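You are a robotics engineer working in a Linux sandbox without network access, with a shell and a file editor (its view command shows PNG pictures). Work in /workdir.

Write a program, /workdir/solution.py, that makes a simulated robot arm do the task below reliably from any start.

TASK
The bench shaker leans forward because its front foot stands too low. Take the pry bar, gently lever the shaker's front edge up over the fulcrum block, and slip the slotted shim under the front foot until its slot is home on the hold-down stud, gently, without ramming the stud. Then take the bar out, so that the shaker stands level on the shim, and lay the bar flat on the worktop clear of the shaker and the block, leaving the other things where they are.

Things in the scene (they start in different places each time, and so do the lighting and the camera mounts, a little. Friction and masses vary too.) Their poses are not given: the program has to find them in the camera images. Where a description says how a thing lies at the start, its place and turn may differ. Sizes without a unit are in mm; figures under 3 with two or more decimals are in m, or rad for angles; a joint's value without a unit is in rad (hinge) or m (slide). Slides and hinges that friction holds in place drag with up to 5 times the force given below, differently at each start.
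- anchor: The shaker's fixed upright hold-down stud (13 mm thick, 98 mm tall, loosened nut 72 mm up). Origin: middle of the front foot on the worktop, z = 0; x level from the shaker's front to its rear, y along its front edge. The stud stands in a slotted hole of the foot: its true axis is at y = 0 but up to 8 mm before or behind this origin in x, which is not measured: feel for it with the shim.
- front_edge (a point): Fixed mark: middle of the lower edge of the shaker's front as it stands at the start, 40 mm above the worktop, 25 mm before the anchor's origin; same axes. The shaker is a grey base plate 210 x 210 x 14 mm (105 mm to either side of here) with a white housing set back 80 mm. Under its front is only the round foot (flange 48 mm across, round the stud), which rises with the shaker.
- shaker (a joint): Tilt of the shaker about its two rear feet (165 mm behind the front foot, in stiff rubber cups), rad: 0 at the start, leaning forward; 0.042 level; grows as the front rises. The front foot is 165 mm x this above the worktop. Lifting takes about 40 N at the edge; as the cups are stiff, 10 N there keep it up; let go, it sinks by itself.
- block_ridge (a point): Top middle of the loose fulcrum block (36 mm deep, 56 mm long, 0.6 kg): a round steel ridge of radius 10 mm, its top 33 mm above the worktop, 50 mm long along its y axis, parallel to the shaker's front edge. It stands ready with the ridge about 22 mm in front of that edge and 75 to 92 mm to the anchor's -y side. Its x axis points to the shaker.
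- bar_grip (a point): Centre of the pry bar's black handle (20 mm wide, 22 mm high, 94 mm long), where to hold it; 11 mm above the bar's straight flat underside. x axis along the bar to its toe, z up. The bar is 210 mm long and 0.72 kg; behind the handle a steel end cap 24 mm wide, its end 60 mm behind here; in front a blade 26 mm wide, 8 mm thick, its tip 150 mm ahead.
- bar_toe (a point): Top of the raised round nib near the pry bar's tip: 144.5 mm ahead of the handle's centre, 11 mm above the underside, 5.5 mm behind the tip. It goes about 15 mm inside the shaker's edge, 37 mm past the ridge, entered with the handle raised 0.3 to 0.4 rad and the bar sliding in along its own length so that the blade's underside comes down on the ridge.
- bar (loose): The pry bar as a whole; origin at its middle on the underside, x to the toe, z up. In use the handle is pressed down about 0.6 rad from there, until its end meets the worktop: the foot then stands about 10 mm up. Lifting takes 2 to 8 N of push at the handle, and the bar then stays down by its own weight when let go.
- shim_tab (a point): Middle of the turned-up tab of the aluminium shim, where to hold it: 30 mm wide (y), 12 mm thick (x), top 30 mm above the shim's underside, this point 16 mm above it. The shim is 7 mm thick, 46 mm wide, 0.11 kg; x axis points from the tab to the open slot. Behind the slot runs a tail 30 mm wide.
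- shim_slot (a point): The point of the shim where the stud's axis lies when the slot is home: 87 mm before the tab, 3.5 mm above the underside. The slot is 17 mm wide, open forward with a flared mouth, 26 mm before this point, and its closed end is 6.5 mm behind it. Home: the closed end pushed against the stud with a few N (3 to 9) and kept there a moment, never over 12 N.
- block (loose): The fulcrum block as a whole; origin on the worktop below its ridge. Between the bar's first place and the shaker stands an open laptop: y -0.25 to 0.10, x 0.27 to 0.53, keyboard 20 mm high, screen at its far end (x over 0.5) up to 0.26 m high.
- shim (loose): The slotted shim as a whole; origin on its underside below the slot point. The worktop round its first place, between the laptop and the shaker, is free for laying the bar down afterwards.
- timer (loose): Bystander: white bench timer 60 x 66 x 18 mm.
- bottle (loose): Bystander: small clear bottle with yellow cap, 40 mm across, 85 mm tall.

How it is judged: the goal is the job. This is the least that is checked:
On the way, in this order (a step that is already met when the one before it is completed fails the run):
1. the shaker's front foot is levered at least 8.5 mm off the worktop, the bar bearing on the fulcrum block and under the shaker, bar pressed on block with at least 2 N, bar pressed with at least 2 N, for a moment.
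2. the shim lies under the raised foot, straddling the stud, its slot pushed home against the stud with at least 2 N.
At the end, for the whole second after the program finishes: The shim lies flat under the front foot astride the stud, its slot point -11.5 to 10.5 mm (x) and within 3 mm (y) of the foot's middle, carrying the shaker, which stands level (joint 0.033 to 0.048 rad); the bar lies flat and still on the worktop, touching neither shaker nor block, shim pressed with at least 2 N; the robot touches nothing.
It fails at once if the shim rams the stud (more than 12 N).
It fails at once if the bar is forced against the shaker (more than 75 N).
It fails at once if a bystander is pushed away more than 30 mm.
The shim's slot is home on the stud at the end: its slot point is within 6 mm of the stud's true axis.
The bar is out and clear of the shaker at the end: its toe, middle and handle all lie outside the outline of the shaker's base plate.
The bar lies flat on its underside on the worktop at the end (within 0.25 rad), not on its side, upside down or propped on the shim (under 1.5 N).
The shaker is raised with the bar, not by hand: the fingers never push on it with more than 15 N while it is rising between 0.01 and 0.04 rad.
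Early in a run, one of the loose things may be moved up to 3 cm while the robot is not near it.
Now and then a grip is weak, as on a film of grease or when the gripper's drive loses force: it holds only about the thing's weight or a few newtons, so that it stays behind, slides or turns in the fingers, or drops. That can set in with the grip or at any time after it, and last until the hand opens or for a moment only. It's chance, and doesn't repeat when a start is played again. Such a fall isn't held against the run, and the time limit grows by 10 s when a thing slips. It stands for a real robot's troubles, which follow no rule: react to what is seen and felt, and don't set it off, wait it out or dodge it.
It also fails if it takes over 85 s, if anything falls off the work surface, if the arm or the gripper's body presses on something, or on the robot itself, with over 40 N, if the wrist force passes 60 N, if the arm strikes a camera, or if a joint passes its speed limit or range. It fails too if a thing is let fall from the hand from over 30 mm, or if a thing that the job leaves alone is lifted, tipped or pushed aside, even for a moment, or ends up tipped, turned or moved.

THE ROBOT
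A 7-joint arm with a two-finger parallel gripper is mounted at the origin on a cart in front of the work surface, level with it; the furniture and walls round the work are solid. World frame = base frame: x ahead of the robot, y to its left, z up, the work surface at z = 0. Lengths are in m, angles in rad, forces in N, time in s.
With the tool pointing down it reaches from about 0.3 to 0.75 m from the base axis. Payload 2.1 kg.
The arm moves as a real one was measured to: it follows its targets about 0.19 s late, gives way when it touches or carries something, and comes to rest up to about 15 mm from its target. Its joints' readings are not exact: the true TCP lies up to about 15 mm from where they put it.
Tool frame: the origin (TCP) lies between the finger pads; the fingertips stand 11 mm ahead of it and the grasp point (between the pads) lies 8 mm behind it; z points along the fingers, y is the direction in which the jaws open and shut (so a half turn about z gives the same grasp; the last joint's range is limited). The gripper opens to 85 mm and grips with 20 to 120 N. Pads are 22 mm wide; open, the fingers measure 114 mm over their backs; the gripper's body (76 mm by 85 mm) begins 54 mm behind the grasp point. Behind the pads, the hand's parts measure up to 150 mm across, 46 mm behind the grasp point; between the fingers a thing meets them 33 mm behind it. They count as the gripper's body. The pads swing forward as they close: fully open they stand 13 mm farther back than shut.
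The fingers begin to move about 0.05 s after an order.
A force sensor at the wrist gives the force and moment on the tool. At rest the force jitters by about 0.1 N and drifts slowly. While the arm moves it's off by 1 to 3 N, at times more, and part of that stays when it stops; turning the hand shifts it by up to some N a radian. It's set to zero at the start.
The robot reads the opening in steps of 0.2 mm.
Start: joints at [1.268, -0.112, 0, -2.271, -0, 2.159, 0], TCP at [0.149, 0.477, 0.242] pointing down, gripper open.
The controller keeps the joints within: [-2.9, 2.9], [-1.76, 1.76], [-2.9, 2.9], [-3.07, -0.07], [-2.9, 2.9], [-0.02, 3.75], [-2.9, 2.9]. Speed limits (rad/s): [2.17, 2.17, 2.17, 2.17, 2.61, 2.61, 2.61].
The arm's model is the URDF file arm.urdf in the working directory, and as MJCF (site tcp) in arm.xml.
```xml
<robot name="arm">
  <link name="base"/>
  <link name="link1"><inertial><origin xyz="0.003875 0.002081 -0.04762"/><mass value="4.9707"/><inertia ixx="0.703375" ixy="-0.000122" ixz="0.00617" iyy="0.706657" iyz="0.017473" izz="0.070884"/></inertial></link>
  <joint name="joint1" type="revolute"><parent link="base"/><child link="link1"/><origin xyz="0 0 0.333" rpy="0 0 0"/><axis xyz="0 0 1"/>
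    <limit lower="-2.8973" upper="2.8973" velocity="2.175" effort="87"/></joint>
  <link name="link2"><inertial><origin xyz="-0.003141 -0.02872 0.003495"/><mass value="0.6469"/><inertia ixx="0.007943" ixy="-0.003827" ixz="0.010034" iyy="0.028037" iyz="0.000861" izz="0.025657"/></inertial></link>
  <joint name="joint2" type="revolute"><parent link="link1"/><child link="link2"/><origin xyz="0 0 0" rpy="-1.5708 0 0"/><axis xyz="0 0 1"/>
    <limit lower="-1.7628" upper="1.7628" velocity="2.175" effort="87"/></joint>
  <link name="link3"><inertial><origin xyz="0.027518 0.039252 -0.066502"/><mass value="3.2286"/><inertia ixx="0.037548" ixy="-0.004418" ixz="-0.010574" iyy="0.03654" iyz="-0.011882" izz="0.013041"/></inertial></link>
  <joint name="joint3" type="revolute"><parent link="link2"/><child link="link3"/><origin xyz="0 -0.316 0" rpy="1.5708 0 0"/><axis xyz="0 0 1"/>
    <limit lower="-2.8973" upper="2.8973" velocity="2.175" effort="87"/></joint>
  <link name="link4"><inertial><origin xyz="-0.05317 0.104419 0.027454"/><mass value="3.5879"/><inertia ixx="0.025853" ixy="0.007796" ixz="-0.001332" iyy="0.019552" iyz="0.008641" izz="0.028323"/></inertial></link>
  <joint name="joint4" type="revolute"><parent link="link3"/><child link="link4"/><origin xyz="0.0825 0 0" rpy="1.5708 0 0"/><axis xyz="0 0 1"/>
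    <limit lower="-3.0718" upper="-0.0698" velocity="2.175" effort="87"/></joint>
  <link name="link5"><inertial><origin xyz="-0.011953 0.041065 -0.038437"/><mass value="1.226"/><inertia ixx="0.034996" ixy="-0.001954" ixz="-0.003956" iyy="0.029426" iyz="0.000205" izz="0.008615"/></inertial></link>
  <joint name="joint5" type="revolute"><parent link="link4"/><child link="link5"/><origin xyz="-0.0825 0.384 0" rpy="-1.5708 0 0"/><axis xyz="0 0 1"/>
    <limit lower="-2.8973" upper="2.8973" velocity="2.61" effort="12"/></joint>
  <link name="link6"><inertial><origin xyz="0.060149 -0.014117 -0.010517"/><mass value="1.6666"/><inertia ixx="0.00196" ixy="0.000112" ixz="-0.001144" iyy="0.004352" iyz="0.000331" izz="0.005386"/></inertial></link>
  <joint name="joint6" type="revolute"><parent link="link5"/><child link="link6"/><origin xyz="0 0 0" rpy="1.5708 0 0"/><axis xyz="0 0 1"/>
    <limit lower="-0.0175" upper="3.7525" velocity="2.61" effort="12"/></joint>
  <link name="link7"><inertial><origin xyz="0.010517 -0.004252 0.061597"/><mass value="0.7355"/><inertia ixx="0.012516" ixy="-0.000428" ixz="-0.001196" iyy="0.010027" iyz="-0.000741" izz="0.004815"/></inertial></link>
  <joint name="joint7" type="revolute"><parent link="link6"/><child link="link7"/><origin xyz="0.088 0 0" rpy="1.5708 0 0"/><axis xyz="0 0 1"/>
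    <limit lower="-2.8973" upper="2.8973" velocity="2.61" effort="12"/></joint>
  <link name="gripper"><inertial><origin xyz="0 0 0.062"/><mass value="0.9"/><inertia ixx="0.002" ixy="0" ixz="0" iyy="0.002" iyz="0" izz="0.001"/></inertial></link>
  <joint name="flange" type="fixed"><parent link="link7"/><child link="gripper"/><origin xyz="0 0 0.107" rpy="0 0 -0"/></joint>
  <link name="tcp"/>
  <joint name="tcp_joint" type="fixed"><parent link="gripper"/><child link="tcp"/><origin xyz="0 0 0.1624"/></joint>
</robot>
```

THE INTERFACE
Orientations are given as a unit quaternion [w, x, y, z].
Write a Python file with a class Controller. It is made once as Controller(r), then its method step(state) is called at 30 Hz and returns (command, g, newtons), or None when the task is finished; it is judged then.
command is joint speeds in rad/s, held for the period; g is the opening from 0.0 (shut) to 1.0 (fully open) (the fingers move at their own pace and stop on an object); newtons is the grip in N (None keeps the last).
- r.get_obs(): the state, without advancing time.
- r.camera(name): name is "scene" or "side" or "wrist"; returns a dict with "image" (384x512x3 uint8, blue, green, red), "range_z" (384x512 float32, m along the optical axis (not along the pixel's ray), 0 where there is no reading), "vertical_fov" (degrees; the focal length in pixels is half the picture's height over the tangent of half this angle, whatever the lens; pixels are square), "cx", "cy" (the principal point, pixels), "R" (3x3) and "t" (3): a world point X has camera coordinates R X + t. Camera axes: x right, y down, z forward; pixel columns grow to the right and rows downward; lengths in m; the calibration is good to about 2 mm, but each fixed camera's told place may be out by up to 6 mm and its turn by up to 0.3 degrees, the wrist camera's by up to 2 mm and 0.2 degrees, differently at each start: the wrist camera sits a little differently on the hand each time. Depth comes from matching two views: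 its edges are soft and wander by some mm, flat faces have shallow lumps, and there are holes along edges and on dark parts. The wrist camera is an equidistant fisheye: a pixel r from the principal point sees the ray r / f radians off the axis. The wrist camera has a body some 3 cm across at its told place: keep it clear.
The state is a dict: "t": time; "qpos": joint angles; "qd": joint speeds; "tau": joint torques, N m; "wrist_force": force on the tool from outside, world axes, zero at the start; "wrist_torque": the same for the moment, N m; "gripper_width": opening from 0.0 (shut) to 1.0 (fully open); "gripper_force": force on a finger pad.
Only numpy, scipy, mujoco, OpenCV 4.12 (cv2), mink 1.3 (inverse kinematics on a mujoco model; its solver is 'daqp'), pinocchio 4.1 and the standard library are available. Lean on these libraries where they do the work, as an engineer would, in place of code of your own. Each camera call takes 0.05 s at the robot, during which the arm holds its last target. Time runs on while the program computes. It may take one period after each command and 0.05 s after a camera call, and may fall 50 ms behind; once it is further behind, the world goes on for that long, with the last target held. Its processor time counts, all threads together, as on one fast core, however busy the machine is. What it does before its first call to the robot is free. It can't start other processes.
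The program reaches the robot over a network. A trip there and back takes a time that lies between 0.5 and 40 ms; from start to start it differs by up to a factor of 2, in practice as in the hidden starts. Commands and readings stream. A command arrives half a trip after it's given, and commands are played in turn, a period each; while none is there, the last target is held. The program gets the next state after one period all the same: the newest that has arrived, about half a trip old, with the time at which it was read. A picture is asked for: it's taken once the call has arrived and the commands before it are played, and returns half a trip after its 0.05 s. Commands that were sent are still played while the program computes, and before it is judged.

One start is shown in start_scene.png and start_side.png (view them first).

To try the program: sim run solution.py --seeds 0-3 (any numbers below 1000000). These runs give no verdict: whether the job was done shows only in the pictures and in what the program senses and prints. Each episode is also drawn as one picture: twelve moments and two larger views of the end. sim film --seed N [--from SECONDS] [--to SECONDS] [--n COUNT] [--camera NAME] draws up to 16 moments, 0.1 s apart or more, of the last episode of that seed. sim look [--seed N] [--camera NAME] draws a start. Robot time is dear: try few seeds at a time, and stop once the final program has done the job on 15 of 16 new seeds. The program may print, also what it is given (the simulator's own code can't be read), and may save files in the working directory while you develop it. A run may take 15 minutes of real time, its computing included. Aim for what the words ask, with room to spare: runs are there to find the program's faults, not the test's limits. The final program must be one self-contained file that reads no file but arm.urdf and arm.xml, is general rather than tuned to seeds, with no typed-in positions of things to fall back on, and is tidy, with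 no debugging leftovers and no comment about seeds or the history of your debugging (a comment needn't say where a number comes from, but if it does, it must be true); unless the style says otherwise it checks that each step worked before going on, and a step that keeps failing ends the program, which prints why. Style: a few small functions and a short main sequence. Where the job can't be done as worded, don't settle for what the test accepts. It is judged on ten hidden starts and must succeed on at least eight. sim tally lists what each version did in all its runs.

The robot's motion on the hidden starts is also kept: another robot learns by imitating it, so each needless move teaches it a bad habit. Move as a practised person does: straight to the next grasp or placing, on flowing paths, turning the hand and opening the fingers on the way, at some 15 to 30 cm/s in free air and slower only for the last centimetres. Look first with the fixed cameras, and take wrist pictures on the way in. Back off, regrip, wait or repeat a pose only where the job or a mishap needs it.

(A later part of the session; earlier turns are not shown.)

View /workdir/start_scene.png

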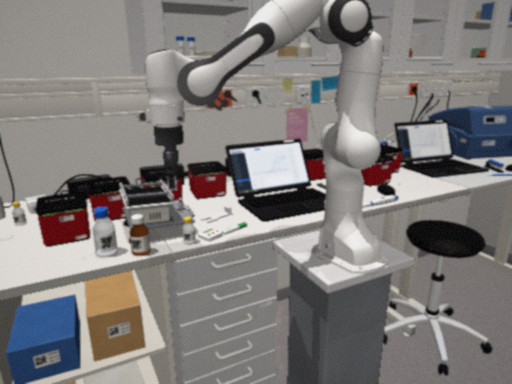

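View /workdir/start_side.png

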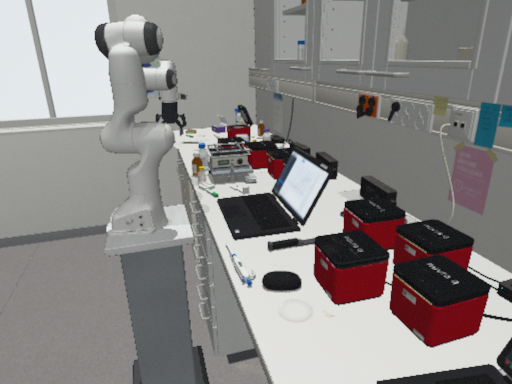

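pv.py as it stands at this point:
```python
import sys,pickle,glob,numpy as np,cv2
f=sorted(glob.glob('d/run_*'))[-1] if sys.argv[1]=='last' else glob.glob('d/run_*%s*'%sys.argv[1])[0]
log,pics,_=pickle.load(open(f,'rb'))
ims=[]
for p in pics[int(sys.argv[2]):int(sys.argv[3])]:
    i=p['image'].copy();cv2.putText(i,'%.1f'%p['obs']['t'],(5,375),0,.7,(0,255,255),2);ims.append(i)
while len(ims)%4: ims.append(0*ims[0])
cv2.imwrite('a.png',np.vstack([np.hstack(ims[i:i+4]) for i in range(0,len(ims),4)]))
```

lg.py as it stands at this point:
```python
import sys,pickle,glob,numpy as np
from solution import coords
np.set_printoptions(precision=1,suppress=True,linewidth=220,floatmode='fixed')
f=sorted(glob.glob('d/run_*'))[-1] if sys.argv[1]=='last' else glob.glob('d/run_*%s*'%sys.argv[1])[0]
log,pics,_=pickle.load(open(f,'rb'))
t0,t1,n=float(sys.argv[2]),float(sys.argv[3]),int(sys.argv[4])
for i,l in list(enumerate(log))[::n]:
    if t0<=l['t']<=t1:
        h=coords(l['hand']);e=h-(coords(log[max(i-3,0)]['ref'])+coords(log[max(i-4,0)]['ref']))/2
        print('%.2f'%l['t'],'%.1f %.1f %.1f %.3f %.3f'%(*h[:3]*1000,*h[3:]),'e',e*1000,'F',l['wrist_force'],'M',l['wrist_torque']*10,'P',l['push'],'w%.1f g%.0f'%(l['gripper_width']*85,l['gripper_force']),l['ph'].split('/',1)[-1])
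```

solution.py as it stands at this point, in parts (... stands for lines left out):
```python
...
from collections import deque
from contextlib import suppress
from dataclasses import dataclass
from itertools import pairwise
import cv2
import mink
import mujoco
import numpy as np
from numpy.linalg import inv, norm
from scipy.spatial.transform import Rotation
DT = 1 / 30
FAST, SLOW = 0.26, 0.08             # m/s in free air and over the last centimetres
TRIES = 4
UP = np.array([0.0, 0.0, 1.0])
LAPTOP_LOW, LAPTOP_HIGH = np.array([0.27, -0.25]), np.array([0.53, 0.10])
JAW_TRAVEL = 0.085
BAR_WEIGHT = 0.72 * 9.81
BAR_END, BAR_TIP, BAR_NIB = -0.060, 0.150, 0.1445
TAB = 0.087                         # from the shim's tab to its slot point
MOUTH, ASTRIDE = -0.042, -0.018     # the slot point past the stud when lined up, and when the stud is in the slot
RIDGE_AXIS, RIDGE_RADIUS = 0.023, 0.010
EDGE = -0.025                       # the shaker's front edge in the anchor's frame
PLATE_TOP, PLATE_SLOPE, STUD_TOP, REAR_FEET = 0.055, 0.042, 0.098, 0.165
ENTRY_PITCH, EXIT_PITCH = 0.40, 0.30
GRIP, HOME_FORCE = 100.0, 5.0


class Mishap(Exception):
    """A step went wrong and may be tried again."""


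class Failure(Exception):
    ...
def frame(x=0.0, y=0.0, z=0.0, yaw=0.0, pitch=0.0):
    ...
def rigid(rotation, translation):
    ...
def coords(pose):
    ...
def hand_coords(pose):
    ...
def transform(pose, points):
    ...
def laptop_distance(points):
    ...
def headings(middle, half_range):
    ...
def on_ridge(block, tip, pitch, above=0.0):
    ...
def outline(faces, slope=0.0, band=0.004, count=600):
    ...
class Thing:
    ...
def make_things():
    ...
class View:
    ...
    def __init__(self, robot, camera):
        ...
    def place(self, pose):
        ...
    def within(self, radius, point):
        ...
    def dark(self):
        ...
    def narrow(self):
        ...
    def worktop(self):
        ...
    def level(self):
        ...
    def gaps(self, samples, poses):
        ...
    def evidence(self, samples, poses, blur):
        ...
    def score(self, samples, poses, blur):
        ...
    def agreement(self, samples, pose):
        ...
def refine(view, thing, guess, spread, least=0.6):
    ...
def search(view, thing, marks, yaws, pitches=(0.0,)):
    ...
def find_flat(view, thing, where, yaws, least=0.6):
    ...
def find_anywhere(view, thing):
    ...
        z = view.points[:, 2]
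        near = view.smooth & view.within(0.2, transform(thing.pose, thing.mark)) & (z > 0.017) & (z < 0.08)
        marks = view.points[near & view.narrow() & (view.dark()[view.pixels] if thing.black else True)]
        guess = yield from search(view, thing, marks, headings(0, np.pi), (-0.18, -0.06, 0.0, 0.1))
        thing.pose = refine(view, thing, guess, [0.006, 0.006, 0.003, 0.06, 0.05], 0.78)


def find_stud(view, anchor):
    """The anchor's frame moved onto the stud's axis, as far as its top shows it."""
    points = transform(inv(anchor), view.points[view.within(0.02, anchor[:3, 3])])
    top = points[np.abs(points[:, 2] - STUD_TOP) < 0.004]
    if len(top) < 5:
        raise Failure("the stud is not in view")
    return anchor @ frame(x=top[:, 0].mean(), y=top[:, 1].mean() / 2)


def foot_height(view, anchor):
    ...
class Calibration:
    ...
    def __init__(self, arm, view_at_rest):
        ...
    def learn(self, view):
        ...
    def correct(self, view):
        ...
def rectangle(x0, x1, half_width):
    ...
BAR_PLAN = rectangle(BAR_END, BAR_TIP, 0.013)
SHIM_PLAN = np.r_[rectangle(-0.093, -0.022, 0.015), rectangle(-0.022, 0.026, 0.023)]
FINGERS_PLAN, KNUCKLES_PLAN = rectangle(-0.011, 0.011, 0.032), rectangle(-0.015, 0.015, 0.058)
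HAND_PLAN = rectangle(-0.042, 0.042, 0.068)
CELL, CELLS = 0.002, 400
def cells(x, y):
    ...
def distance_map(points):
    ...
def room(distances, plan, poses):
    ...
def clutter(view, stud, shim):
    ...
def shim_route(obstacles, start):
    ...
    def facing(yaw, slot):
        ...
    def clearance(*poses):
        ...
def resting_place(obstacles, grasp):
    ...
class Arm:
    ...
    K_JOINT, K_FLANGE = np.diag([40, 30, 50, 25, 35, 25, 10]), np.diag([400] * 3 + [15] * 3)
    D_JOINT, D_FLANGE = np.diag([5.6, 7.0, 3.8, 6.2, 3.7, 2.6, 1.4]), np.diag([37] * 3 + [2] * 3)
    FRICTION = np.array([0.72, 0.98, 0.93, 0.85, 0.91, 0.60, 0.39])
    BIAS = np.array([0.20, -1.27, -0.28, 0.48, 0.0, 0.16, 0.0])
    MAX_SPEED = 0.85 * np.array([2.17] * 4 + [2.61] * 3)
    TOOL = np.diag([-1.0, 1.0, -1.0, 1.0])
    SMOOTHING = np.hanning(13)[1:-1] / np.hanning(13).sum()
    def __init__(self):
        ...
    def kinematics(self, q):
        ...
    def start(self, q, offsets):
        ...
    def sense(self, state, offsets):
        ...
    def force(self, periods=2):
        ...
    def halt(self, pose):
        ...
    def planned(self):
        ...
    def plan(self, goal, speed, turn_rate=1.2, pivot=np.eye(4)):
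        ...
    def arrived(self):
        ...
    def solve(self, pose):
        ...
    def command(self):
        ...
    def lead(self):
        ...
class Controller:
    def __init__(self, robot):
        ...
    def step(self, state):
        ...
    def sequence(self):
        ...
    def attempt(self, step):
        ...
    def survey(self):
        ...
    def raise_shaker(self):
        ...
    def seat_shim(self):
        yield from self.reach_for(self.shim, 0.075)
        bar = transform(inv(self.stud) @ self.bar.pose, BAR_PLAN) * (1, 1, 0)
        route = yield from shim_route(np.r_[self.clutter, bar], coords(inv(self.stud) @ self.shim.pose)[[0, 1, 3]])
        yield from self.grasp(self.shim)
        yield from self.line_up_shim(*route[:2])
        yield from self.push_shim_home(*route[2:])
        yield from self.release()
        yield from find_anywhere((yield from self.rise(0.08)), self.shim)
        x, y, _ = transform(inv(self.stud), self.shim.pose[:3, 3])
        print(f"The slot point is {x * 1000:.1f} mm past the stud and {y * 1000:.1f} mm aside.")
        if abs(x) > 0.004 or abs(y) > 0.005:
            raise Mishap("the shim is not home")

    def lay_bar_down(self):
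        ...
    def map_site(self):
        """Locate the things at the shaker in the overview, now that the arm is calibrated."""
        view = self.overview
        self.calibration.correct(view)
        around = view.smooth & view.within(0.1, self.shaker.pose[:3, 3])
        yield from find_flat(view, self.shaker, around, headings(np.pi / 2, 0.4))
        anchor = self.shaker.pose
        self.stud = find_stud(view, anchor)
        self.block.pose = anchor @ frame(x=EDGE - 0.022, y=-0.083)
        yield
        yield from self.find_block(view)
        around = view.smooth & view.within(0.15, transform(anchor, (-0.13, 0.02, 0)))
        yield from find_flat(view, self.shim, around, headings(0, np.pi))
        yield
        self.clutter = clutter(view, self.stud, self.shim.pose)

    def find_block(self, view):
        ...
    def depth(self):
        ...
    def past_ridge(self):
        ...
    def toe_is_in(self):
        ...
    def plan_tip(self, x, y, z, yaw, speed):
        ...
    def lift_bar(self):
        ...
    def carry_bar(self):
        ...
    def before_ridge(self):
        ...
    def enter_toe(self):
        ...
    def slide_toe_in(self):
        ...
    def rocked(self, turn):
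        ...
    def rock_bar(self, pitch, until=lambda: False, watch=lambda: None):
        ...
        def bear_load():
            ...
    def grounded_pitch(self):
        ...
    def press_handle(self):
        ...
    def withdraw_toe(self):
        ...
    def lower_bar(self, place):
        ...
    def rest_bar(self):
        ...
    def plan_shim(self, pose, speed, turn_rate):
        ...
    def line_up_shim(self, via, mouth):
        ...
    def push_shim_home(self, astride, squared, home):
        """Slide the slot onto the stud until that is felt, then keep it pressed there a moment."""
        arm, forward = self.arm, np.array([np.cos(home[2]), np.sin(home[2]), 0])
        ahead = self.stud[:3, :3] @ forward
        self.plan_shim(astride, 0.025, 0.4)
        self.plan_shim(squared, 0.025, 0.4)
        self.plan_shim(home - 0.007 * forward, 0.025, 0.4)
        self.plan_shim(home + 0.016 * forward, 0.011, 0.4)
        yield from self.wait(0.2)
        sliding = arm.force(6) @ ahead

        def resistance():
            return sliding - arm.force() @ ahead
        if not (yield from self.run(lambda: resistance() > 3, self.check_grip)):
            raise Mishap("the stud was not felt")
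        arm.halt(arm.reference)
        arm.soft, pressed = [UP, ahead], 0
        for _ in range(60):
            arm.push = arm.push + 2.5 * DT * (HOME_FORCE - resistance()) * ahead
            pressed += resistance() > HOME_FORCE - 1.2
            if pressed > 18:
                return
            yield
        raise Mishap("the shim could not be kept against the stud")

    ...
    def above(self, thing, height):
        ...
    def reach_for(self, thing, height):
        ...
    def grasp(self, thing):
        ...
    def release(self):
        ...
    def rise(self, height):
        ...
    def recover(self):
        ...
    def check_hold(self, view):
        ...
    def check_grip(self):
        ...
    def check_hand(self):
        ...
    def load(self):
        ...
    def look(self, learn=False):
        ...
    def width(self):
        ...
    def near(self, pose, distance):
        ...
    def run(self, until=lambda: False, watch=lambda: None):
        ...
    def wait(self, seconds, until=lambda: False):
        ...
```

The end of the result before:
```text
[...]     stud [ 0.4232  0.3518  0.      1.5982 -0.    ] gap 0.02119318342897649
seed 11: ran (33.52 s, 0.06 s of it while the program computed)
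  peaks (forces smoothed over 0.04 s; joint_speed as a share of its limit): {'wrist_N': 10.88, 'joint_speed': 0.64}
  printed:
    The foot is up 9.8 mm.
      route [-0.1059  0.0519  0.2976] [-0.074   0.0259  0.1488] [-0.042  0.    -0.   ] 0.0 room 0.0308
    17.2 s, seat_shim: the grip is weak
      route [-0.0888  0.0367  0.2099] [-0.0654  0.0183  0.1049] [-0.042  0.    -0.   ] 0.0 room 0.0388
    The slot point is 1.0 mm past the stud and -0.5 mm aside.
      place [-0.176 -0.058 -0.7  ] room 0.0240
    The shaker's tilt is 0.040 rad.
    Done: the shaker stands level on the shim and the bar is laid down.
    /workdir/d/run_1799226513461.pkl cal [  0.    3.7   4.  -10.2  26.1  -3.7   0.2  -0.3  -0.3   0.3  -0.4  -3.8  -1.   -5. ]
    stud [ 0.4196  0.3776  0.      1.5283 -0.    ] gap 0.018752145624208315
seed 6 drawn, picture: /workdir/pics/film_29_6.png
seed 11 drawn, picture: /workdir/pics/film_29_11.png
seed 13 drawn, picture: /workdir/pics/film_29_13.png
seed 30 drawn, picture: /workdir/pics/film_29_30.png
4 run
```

```bash
cd /workdir; python pv.py 508527 6 18; python lg.py 508527 18.3 25.2 4
```

View /workdir/a.png

```text
18.36 344.0 246.8 16.6 1.032 0.003 e [-1.2 -1.1 -0.5 -3.6  2.6] F [-0.2 -0.5  0.0] M [1.9 0.7 0.2] P [ 0.0 -0.0 -1.5] w27.8 g100 line_up_shim/run
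18.49 344.7 246.2 16.7 0.956 0.002 e [-1.5 -1.2 -0.4 -5.8  2.4] F [-1.2 -0.2 -0.4] M [ 1.3  0.8 -0.2] P [ 0.0 -0.0 -1.5] w27.8 g100 line_up_shim/run
18.69 347.3 246.9 16.6 0.917 0.003 e [ -0.4  -0.8  -0.5 -11.4   3.1] F [-0.4  0.2  0.8] M [ 0.9  0.5 -0.0] P [ 0.0 -0.0 -1.5] w27.8 g100 push_shim_home/wait
18.82 348.3 248.0 16.6 0.918 0.003 e [-0.6 -1.2 -0.6 -7.4  3.5] F [-0.6 -0.8 -0.2] M [ 0.7  0.6 -0.1] P [ 0.0 -0.0 -1.5] w27.8 g100 push_shim_home/run
18.96 350.1 249.9 16.6 0.920 0.004 e [-0.9 -1.3 -0.7 -5.2  3.7] F [-0.4 -1.0  0.2] M [ 0.8  0.5 -0.3] P [ 0.0 -0.0 -1.5] w27.8 g100 push_shim_home/run
19.09 352.1 252.8 16.6 0.922 0.004 e [-0.7 -1.2 -0.7 -2.3  3.3] F [-0.6 -0.5 -0.5] M [ 0.8  0.2 -0.3] P [ 0.0 -0.0 -1.5] w27.8 g100 push_shim_home/run
19.23 353.9 255.8 16.6 0.923 0.004 e [-0.6 -1.1 -0.7 -0.9  3.1] F [-0.5 -0.3 -0.3] M [ 0.9  0.2 -0.1] P [ 0.0 -0.0 -1.5] w27.8 g100 push_shim_home/run
19.36 355.6 258.8 16.6 0.923 0.004 e [-0.6 -1.1 -0.6 -0.5  2.9] F [-0.2 -0.8  0.5] M [ 1.0  0.2 -0.2] P [ 0.0 -0.0 -1.5] w27.8 g100 push_shim_home/run
19.49 357.3 261.7 16.6 0.922 0.004 e [-0.6 -1.0 -0.6 -0.4  2.7] F [ 0.1 -0.5  0.3] M [ 0.9  0.2 -0.0] P [ 0.0 -0.0 -1.5] w27.8 g100 push_shim_home/run
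19.62 359.0 264.6 16.7 0.923 0.004 e [-0.7 -0.8 -0.6 -1.3  2.6] F [-0.1  0.0 -0.0] M [ 1.4  0.5 -0.1] P [ 0.0 -0.0 -1.5] w27.8 g100 push_shim_home/run
19.76 362.3 265.3 16.7 0.943 0.004 e [-1.3  0.1 -0.7 -3.2  2.5] F [-0.3  0.8 -0.8] M [ 2.1  0.9 -0.0] P [ 0.0 -0.0 -1.5] w27.8 g100 push_shim_home/run
19.89 367.4 262.1 16.7 0.997 0.005 e [-1.2 -0.4 -0.7  0.8  2.8] F [-0.3 -0.4  0.2] M [1.7 1.2 0.3] P [ 0.0 -0.0 -1.5] w27.8 g100 push_shim_home/run
20.02 372.5 259.0 16.7 1.052 0.004 e [-0.9 -0.9 -0.7  2.4  2.4] F [-0.9 -0.8  1.1] M [1.6 0.6 0.2] P [ 0.0 -0.0 -1.5] w27.8 g100 push_shim_home/run
20.16 377.6 256.6 16.7 1.106 0.004 e [-0.7 -0.9 -0.7  2.7  2.0] F [-0.7  0.4  0.6] M [1.6 0.8 0.1] P [ 0.0 -0.0 -1.5] w27.8 g100 push_shim_home/run
20.29 382.7 254.6 16.7 1.160 0.004 e [-0.7 -0.8 -0.7  2.6  1.7] F [-0.7 -0.3  0.3] M [1.8 0.8 0.0] P [ 0.0 -0.0 -1.5] w27.8 g100 push_shim_home/run
20.43 388.0 252.6 16.7 1.214 0.004 e [-0.5 -0.9 -0.7  2.5  1.7] F [-0.3 -0.5 -0.2] M [ 1.8  0.9 -0.1] P [ 0.0 -0.0 -1.5] w27.8 g100 push_shim_home/run
20.56 393.4 250.7 16.7 1.267 0.004 e [-0.3 -1.1 -0.7  2.3  1.8] F [-1.1  0.0  0.2] M [ 1.6  0.8 -0.1] P [ 0.0 -0.0 -1.5] w27.8 g100 push_shim_home/run
20.69 398.7 249.3 16.7 1.321 0.004 e [-0.3 -1.1 -0.6  2.3  1.7] F [-0.5 -0.1  0.1] M [1.6 1.0 0.0] P [ 0.0 -0.0 -1.5] w27.8 g100 push_shim_home/run
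20.82 404.0 248.1 16.7 1.375 0.004 e [-0.3 -1.1 -0.6  2.2  1.6] F [-0.2 -0.2  0.3] M [1.5 1.2 0.1] P [ 0.0 -0.0 -1.5] w27.8 g100 push_shim_home/run
20.96 409.4 247.2 16.7 1.429 0.003 e [-0.4 -1.1 -0.6  2.2  1.5] F [ 0.0  0.8 -0.0] M [1.4 1.4 0.1] P [ 0.0 -0.0 -1.5] w27.8 g100 push_shim_home/run
21.09 414.8 246.5 16.8 1.483 0.003 e [-0.4 -1.1 -0.6  2.2  1.5] F [-0.3 -0.5  1.0] M [ 1.4  1.4 -0.0] P [ 0.0 -0.0 -1.5] w27.8 g100 push_shim_home/run
21.23 420.1 246.2 16.8 1.537 0.003 e [-0.5 -1.0 -0.5  2.2  1.2] F [-0.6 -0.6  0.2] M [ 1.3  1.5 -0.1] P [ 0.0 -0.0 -1.5] w27.8 g100 push_shim_home/run
21.36 425.4 246.1 16.8 1.590 0.003 e [-0.6 -1.0 -0.5  3.0  0.9] F [ 0.2 -0.8  0.5] M [ 1.2  1.6 -0.0] P [ 0.0 -0.0 -1.5] w27.8 g100 push_shim_home/run
21.49 429.8 247.3 16.8 1.622 0.003 e [-0.3 -1.3 -0.6  4.8  0.9] F [ 0.2 -0.2 -0.2] M [0.4 0.9 0.2] P [ 0.0 -0.0 -1.5] w27.8 g100 push_shim_home/run
21.62 430.2 249.8 16.8 1.627 0.003 e [-0.4 -1.9 -0.6  4.9  1.4] F [-0.4 -1.0  0.6] M [-0.9  1.7  0.6] P [ 0.0 -0.0 -1.5] w27.8 g100 push_shim_home/run
21.76 429.1 253.3 16.8 1.623 0.003 e [-0.8 -1.7 -0.5  1.4  1.1] F [-0.1 -0.3  0.2] M [ 0.4  0.9 -0.0] P [ 0.0 -0.0 -1.5] w27.8 g100 push_shim_home/run
21.89 429.2 256.8 16.8 1.623 0.003 e [-1.1 -1.1 -0.5  0.9  1.1] F [-0.8 -0.9  0.1] M [-0.1  3.2  0.6] P [ 0.0 -0.0 -1.5] w27.8 g100 push_shim_home/run
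22.02 429.3 258.4 16.9 1.624 0.004 e [-1.7 -1.3 -0.6  2.3  1.9] F [-0.7 -0.3  0.9] M [0.1 2.7 0.7] P [ 0.0 -0.0 -1.5] w27.8 g100 push_shim_home/run
22.16 429.2 259.7 16.8 1.624 0.004 e [-1.7 -1.5 -0.6  1.7  1.8] F [-0.2 -0.8  1.1] M [0.1 2.4 0.6] P [ 0.0 -0.0 -1.5] w27.8 g100 push_shim_home/run
22.29 429.1 261.2 16.8 1.624 0.003 e [-1.6 -1.4 -0.6  1.6  1.6] F [-0.7 -0.9  0.6] M [0.1 2.5 0.5] P [ 0.0 -0.0 -1.5] w27.8 g100 push_shim_home/run
22.43 429.0 262.8 16.8 1.623 0.003 e [-1.5 -1.3 -0.6  1.4  1.4] F [-1.1 -0.9  0.8] M [0.0 2.3 0.4] P [ 0.0 -0.0 -1.5] w27.8 g100 push_shim_home/run
22.56 429.0 264.3 16.8 1.623 0.003 e [-1.4 -1.2 -0.6  1.3  1.3] F [-0.9 -1.0  0.6] M [0.0 2.3 0.5] P [ 0.0 -0.0 -1.5] w27.8 g100 push_shim_home/run
22.69 428.9 265.8 16.8 1.623 0.003 e [-1.3 -1.2 -0.5  1.1  1.2] F [-0.7 -0.6  0.7] M [-0.3  2.2  0.4] P [ 0.0 -0.0 -1.5] w27.8 g100 push_shim_home/run
22.82 428.8 266.0 16.9 1.622 0.004 e [-1.3 -2.5 -0.5  0.2  1.9] F [-0.3 -2.8  1.0] M [-4.9  1.1  0.6] P [ 0.0 -0.0 -1.5] w27.8 g100 push_shim_home/run
22.96 428.8 266.0 16.9 1.622 0.004 e [-1.1 -3.9 -0.5 -0.2  2.4] F [-0.6 -3.4  1.5] M [-5.9  1.4  0.8] P [ 0.0 -0.0 -1.5] w27.8 g100 push_shim_home/run
23.09 428.7 266.0 16.9 1.621 0.005 e [-1.0 -5.1 -0.4 -1.0  2.9] F [-0.6 -3.9  1.8] M [-7.9  1.1  0.9] P [-0.0  0.3 -1.5] w27.8 g100 push_shim_home
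23.23 428.7 266.0 16.9 1.621 0.005 e [-1.0 -5.1 -0.4 -1.0  3.0] F [-0.7 -3.5  1.6] M [-6.5  1.5  0.7] P [-0.0  0.8 -1.5] w27.8 g100 push_shim_home
23.36 428.8 266.0 16.9 1.622 0.006 e [-0.9 -5.2 -0.4 -0.3  4.5] F [-0.9 -3.4  1.5] M [-5.7  2.5  0.6] P [-0.0  1.4 -1.5] w27.8 g100 push_shim_home
23.49 428.9 266.0 17.0 1.622 0.008 e [-0.8 -5.1 -0.4  0.5  6.2] F [-1.1 -3.9  1.6] M [-6.4  3.2  0.8] P [-0.1  2.0 -1.5] w27.8 g100 push_shim_home
23.62 428.9 266.1 17.0 1.623 0.009 e [-0.8 -5.1 -0.3  1.0  7.1] F [-0.9 -4.4  1.7] M [-7.7  3.6  1.0] P [-0.1  2.5 -1.5] w27.8 g100 push_shim_home
23.76 429.0 266.1 17.0 1.623 0.009 e [-0.8 -5.1 -0.3  1.0  7.0] F [-1.3 -4.5  1.6] M [-7.9  4.0  1.1] P [-0.1  2.8 -1.5] w27.8 g100 push_shim_home
23.89 429.0 266.1 17.1 1.623 0.009 e [-0.7 -5.1 -0.3  1.0  7.0] F [-1.3 -4.5  1.5] M [-8.4  4.2  1.2] P [-0.1  3.1 -1.5] w27.8 g100 push_shim_home
24.02 429.0 266.1 17.1 1.623 0.009 e [-0.7 -5.1 -0.3  1.0  7.0] F [-1.7 -4.7  1.3] M [-8.8  4.4  1.2] P [-0.1  3.3 -1.5] w27.8 g100 push_shim_home
24.16 429.0 266.1 17.1 1.623 0.009 e [-0.7 -5.0 -0.3  1.0  7.0] F [-1.7 -5.1  1.4] M [-9.3  4.7  1.4] P [-0.1  3.5 -1.5] w27.8 g100 push_shim_home
24.29 429.0 266.1 17.1 1.623 0.009 e [-0.3 -2.5 -0.1  0.5  3.5] F [-1.9 -5.1  1.5] M [-9.7  5.0  1.4] P [-0.0  0.6 -0.3] w27.8 g100 release/wait
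24.43 429.1 266.0 17.1 1.625 0.010 e [ 0.1 -0.1  0.0  2.1  1.6] F [-0.1 -0.3 -0.1] M [ 1.5  1.0 -0.1] P [-0.0  0.1 -0.0] w31.2 g0 release/wait
24.56 429.7 266.4 17.3 1.623 0.009 e [ 0.7  0.2  0.2 -0.3  0.4] F [-0.1 -0.0 -0.1] M [ 1.5  1.0 -0.1] P [-0.0  0.0 -0.0] w49.4 g0 rise/run
24.69 430.3 266.0 18.3 1.621 0.009 e [ 1.2 -0.2 -0.9 -1.7 -0.0] F [ 0.2  0.1 -1.3] M [1.7 0.7 0.0] P [-0.0  0.0 -0.0] w49.9 g0 rise/run
24.82 430.0 265.6 30.9 1.621 0.010 e [ 0.9 -0.6 -2.7 -2.2  0.6] F [-0.2 -0.6 -1.3] M [1.5 1.1 0.1] P [-0.0  0.0 -0.0] w49.9 g0 rise/run
24.96 430.3 265.8 57.5 1.621 0.009 e [ 1.0 -0.4 -0.2 -2.7 -0.2] F [-0.5 -1.2  0.5] M [ 1.5  1.1 -0.0] P [-0.0  0.0 -0.0] w49.9 g0 rise/run
25.16 430.0 265.9 83.9 1.621 0.009 e [ 0.5 -0.4  8.1 -2.7 -0.9] F [-0.4 -0.5  1.0] M [1.5 1.1 0.0] P [-0.0  0.0 -0.0] w46.3 g0 reach_for/run
```

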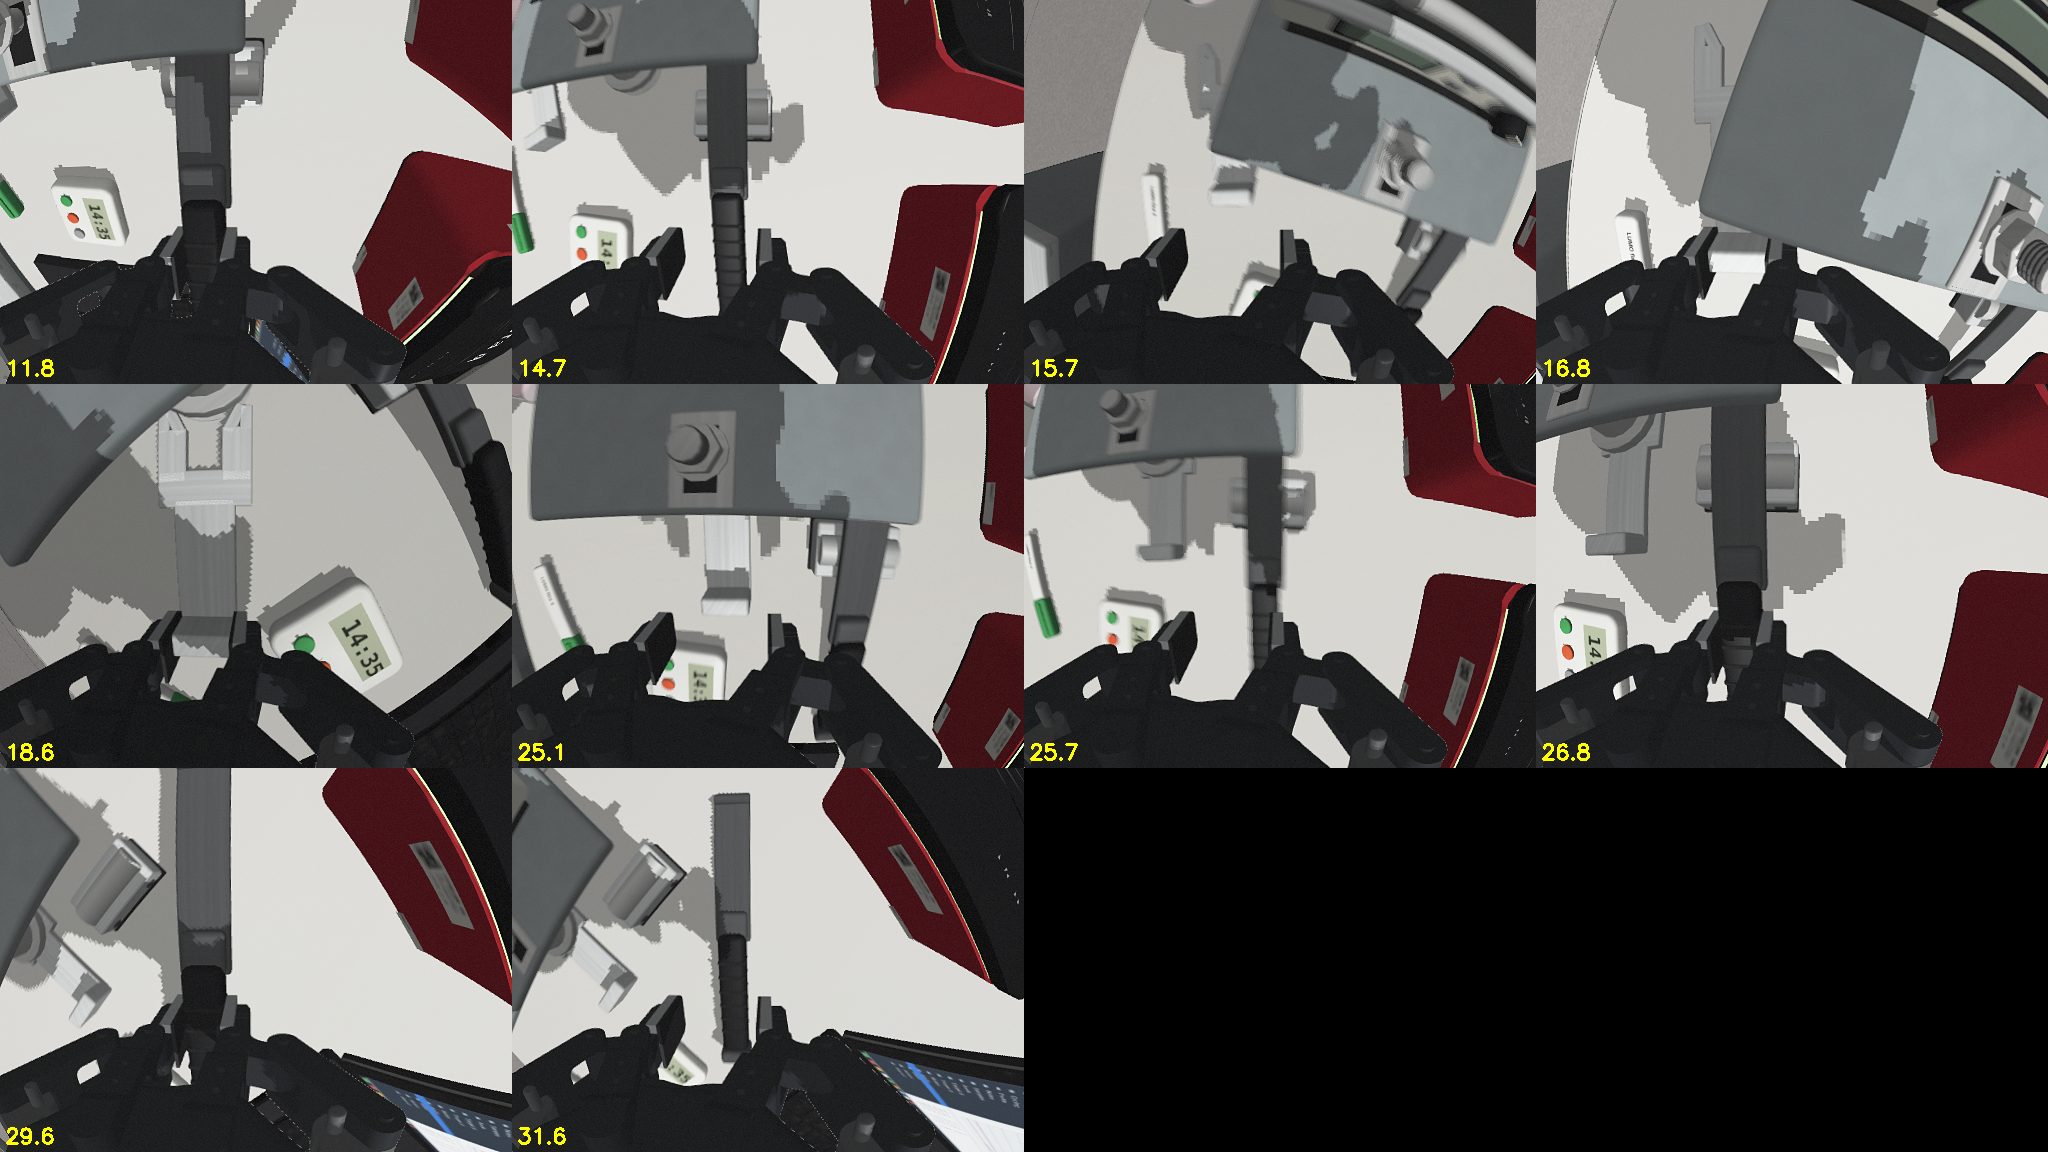

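```bash
cd /workdir; python - <<'E'
s=open('solution.py').read()
def rep(a,b,n=1):
    global s
    assert s.count(a)>=1,a
    s=s.replace(a,b)
rep('''def find_stud(view, anchor):
    """The anchor's frame moved onto the stud's axis, as far as its top shows it."""''','''def find_stud(view, anchor):
    """The anchor's frame moved onto the stud's axis, going by the stud's top."""''')
rep("return anchor @ frame(x=top[:, 0].mean(), y=top[:, 1].mean() / 2)","return anchor @ frame(*top[:, :2].mean(0))")
rep('raise Failure("the stud is not in view")','raise Mishap("the stud is not in view")')
rep("        self.stud = find_stud(view, anchor)\n","        stud = anchor @ frame(x=(inv(anchor) @ find_stud(view, anchor))[0, 3])\n")
rep("        self.clutter = clutter(view, self.stud, self.shim.pose)","        self.stud, self.clutter = stud, clutter(view, stud, self.shim.pose)")
rep('''        yield from find_anywhere((yield from self.rise(0.08)), self.shim)
        x, y, _ = transform(inv(self.stud), self.shim.pose[:3, 3])
''','''        view = yield from self.rise(0.085)
        yield from find_anywhere(view, self.shim)
        x, y, _ = transform(inv(find_stud(view, self.stud)), self.shim.pose[:3, 3])
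''')
rep("100.0, 5.0","100.0, 5.5");rep("2.5 * DT * (HOME_FORCE","3.5 * DT * (HOME_FORCE");rep("HOME_FORCE - 1.2","HOME_FORCE - 1.5")
open('solution.py','w').write(s)
E
cat > inj.sh <<'E'
#!/bin/bash
# name seed phase delay duration width(mm) hide
(cat solution.py; echo "VERBOSE=${V:-0}"; cat devtail.py; cat <<F
_D = Controller
class Controller(_D):
    t0 = None; over = False
    def step(s, st):
        on = s.t0 is not None and not s.over and $4 <= st['t'] - s.t0
        if on and (st['t'] - s.t0 > $4 + $5 or s.opening > 0): s.over = True; on = False
        if on and $7: st = dict(st, gripper_force=100.)
        o = super().step(st)
        if s.t0 is None and '$3' in s.log[-1]['ph']: s.t0 = st['t']; print('fault at', s.t0 + $4)
        return (o[0], $6 / 85, o[2]) if on and o and s.opening == 0 else o
F
) > inj_$1.py
sim run inj_$1.py --seeds $2 | sed "s/^/$1 /"
E
chmod +x inj.sh
./inj.sh A 7 carry_bar 1.8 0.25 24 1 > A.txt & ./inj.sh B 8 enter_toe 0.3 0.25 24 1 > B.txt & ./inj.sh C 9 press_handle 0.6 9 20.3 1 > C.txt & ./inj.sh D 10 lower_bar 1.1 0.25 24 1 > D.txt; wait; cat A.txt B.txt C.txt D.txt
```

```text
A seed 7: ran (34.9 s)
A   peaks (forces smoothed over 0.04 s; joint_speed as a share of its limit): {'wrist_N': 27.28, 'joint_speed': 0.79}
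A   printed:
A     fault at 7.5249999999999995
A     7.8 s, raise_shaker: the grip is weak
A     The foot is up 10.9 mm.
A       route [-0.0724  0.0295  0.4345] [-0.0572  0.0147  0.2173] [-0.042  0.    -0.   ] 0.0 room 0.0320
A     The slot point is 1.4 mm past the stud and -1.7 mm aside.
A       place [-0.164 -0.058 -0.8  ] room 0.0256
A     The shaker's tilt is 0.040 rad.
A     Done: the shaker stands level on the shim and the bar is laid down.
A     /workdir/d/run_1799226640914.pkl cal [  0.    3.5   2.1 -11.5  25.6  -2.7   1.2  -0.4  -0.3   0.8   0.6  -1.5  -0.3  -9.3]
A     stud [ 0.4261  0.3632  0.      1.5591 -0.    ] gap 0.021044077142964766
A seed 7 drawn, picture: /workdir/pics/film_31_7.png
A 1 run
B seed 8: ran (15.83 s, 0.06 s of it while the program computed)
B   peaks (forces smoothed over 0.04 s; joint_speed as a share of its limit): {'wrist_N': 8.57, 'joint_speed': 0.6}
B   printed:
B     fault at 10.4167
B     10.8 s, raise_shaker: the bar slipped out of the fingers
B     12.2 s, raise_shaker: the bar is not seen where it should be (0.44)
B     13.2 s, raise_shaker: the bar is not seen where it should be (0.70)
B     14.4 s, raise_shaker: the bar is not seen where it should be (0.73)
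B     Stopped: raise_shaker went wrong 4 times
B     /workdir/d/run_1799226620653.pkl cal [  0.    4.4   1.4 -11.4  25.4  -2.1   0.9  -0.4  -0.3   0.5  -0.4  -2.6  -0.6  -6.8]
B     stud [ 0.4326  0.3754  0.      1.6114 -0.    ] gap 0.021980937825603418
B seed 8 drawn, picture: /workdir/pics/film_32_8.png
B 1 run
C seed 9: ran (44.62 s, 0.07 s of it while the program computed)
C   peaks (forces smoothed over 0.04 s; joint_speed as a share of its limit): {'wrist_N': 23.02, 'joint_speed': 0.8}
C   printed:
C     6.7 s, raise_shaker: the grip is weak
C     fault at 16.775000000000002
C     The foot is up 0.6 mm.
C     19.0 s, raise_shaker: the foot is not high enough
C     20.7 s, raise_shaker: the bar has shifted in the fingers
C     The foot is up 10.0 mm.
C       route [-0.1096  0.0131 -0.0246] [-0.0758  0.0065 -0.0123] [-0.042  0.    -0.   ] 0.0 room 0.0228
C     The slot point is 1.9 mm past the stud and -1.0 mm aside.
C       place [-0.176 -0.058  1.1  ] room 0.0288
C     The shaker's tilt is 0.038 rad.
C     Done: the shaker stands level on the shim and the bar is laid down.
C     /workdir/d/run_1799226672445.pkl cal [  0.    3.8   0.8 -15.1  25.6   1.5  -2.5  -0.2  -0.2   0.2  -2.8  -1.7  -0.5  -3.7]
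C     stud [ 0.4511  0.389   0.      1.6078 -0.    ] gap 0.01898730567013026
C seed 9 drawn, picture: /workdir/pics/film_30_9.png
C 1 run
D seed 10: ran (33.23 s, 0.06 s of it while the program computed)
D   peaks (forces smoothed over 0.04 s; joint_speed as a share of its limit): {'wrist_N': 10.05, 'joint_speed': 0.7}
D   printed:
D     The foot is up 11.0 mm.
D       route [-0.0887  0.0478  0.1267] [-0.0654  0.0239  0.0633] [-0.042  0.    -0.   ] 0.0 room 0.0244
D     The slot point is 2.9 mm past the stud and -2.5 mm aside.
D       place [-0.158 -0.058 -0.8  ] room 0.0248
D     fault at 25.975
D     26.4 s, lay_bar_down: the bar slipped out of the fingers
D       place [-0.158 -0.058 -0.8  ] room 0.0248
D     The shaker's tilt is 0.041 rad.
D     Done: the shaker stands level on the shim and the bar is laid down.
D     /workdir/d/run_1799226631821.pkl cal [  0.    1.    2.4 -13.7  26.   -2.8  -1.5  -0.3  -0.3   0.4  -1.2   0.5   0.2  -6. ]
D     stud [ 0.4276  0.3534  0.      1.5427 -0.    ] gap 0.022275474705357033
D seed 10 drawn, picture: /workdir/pics/film_33_10.png
D 1 run
```

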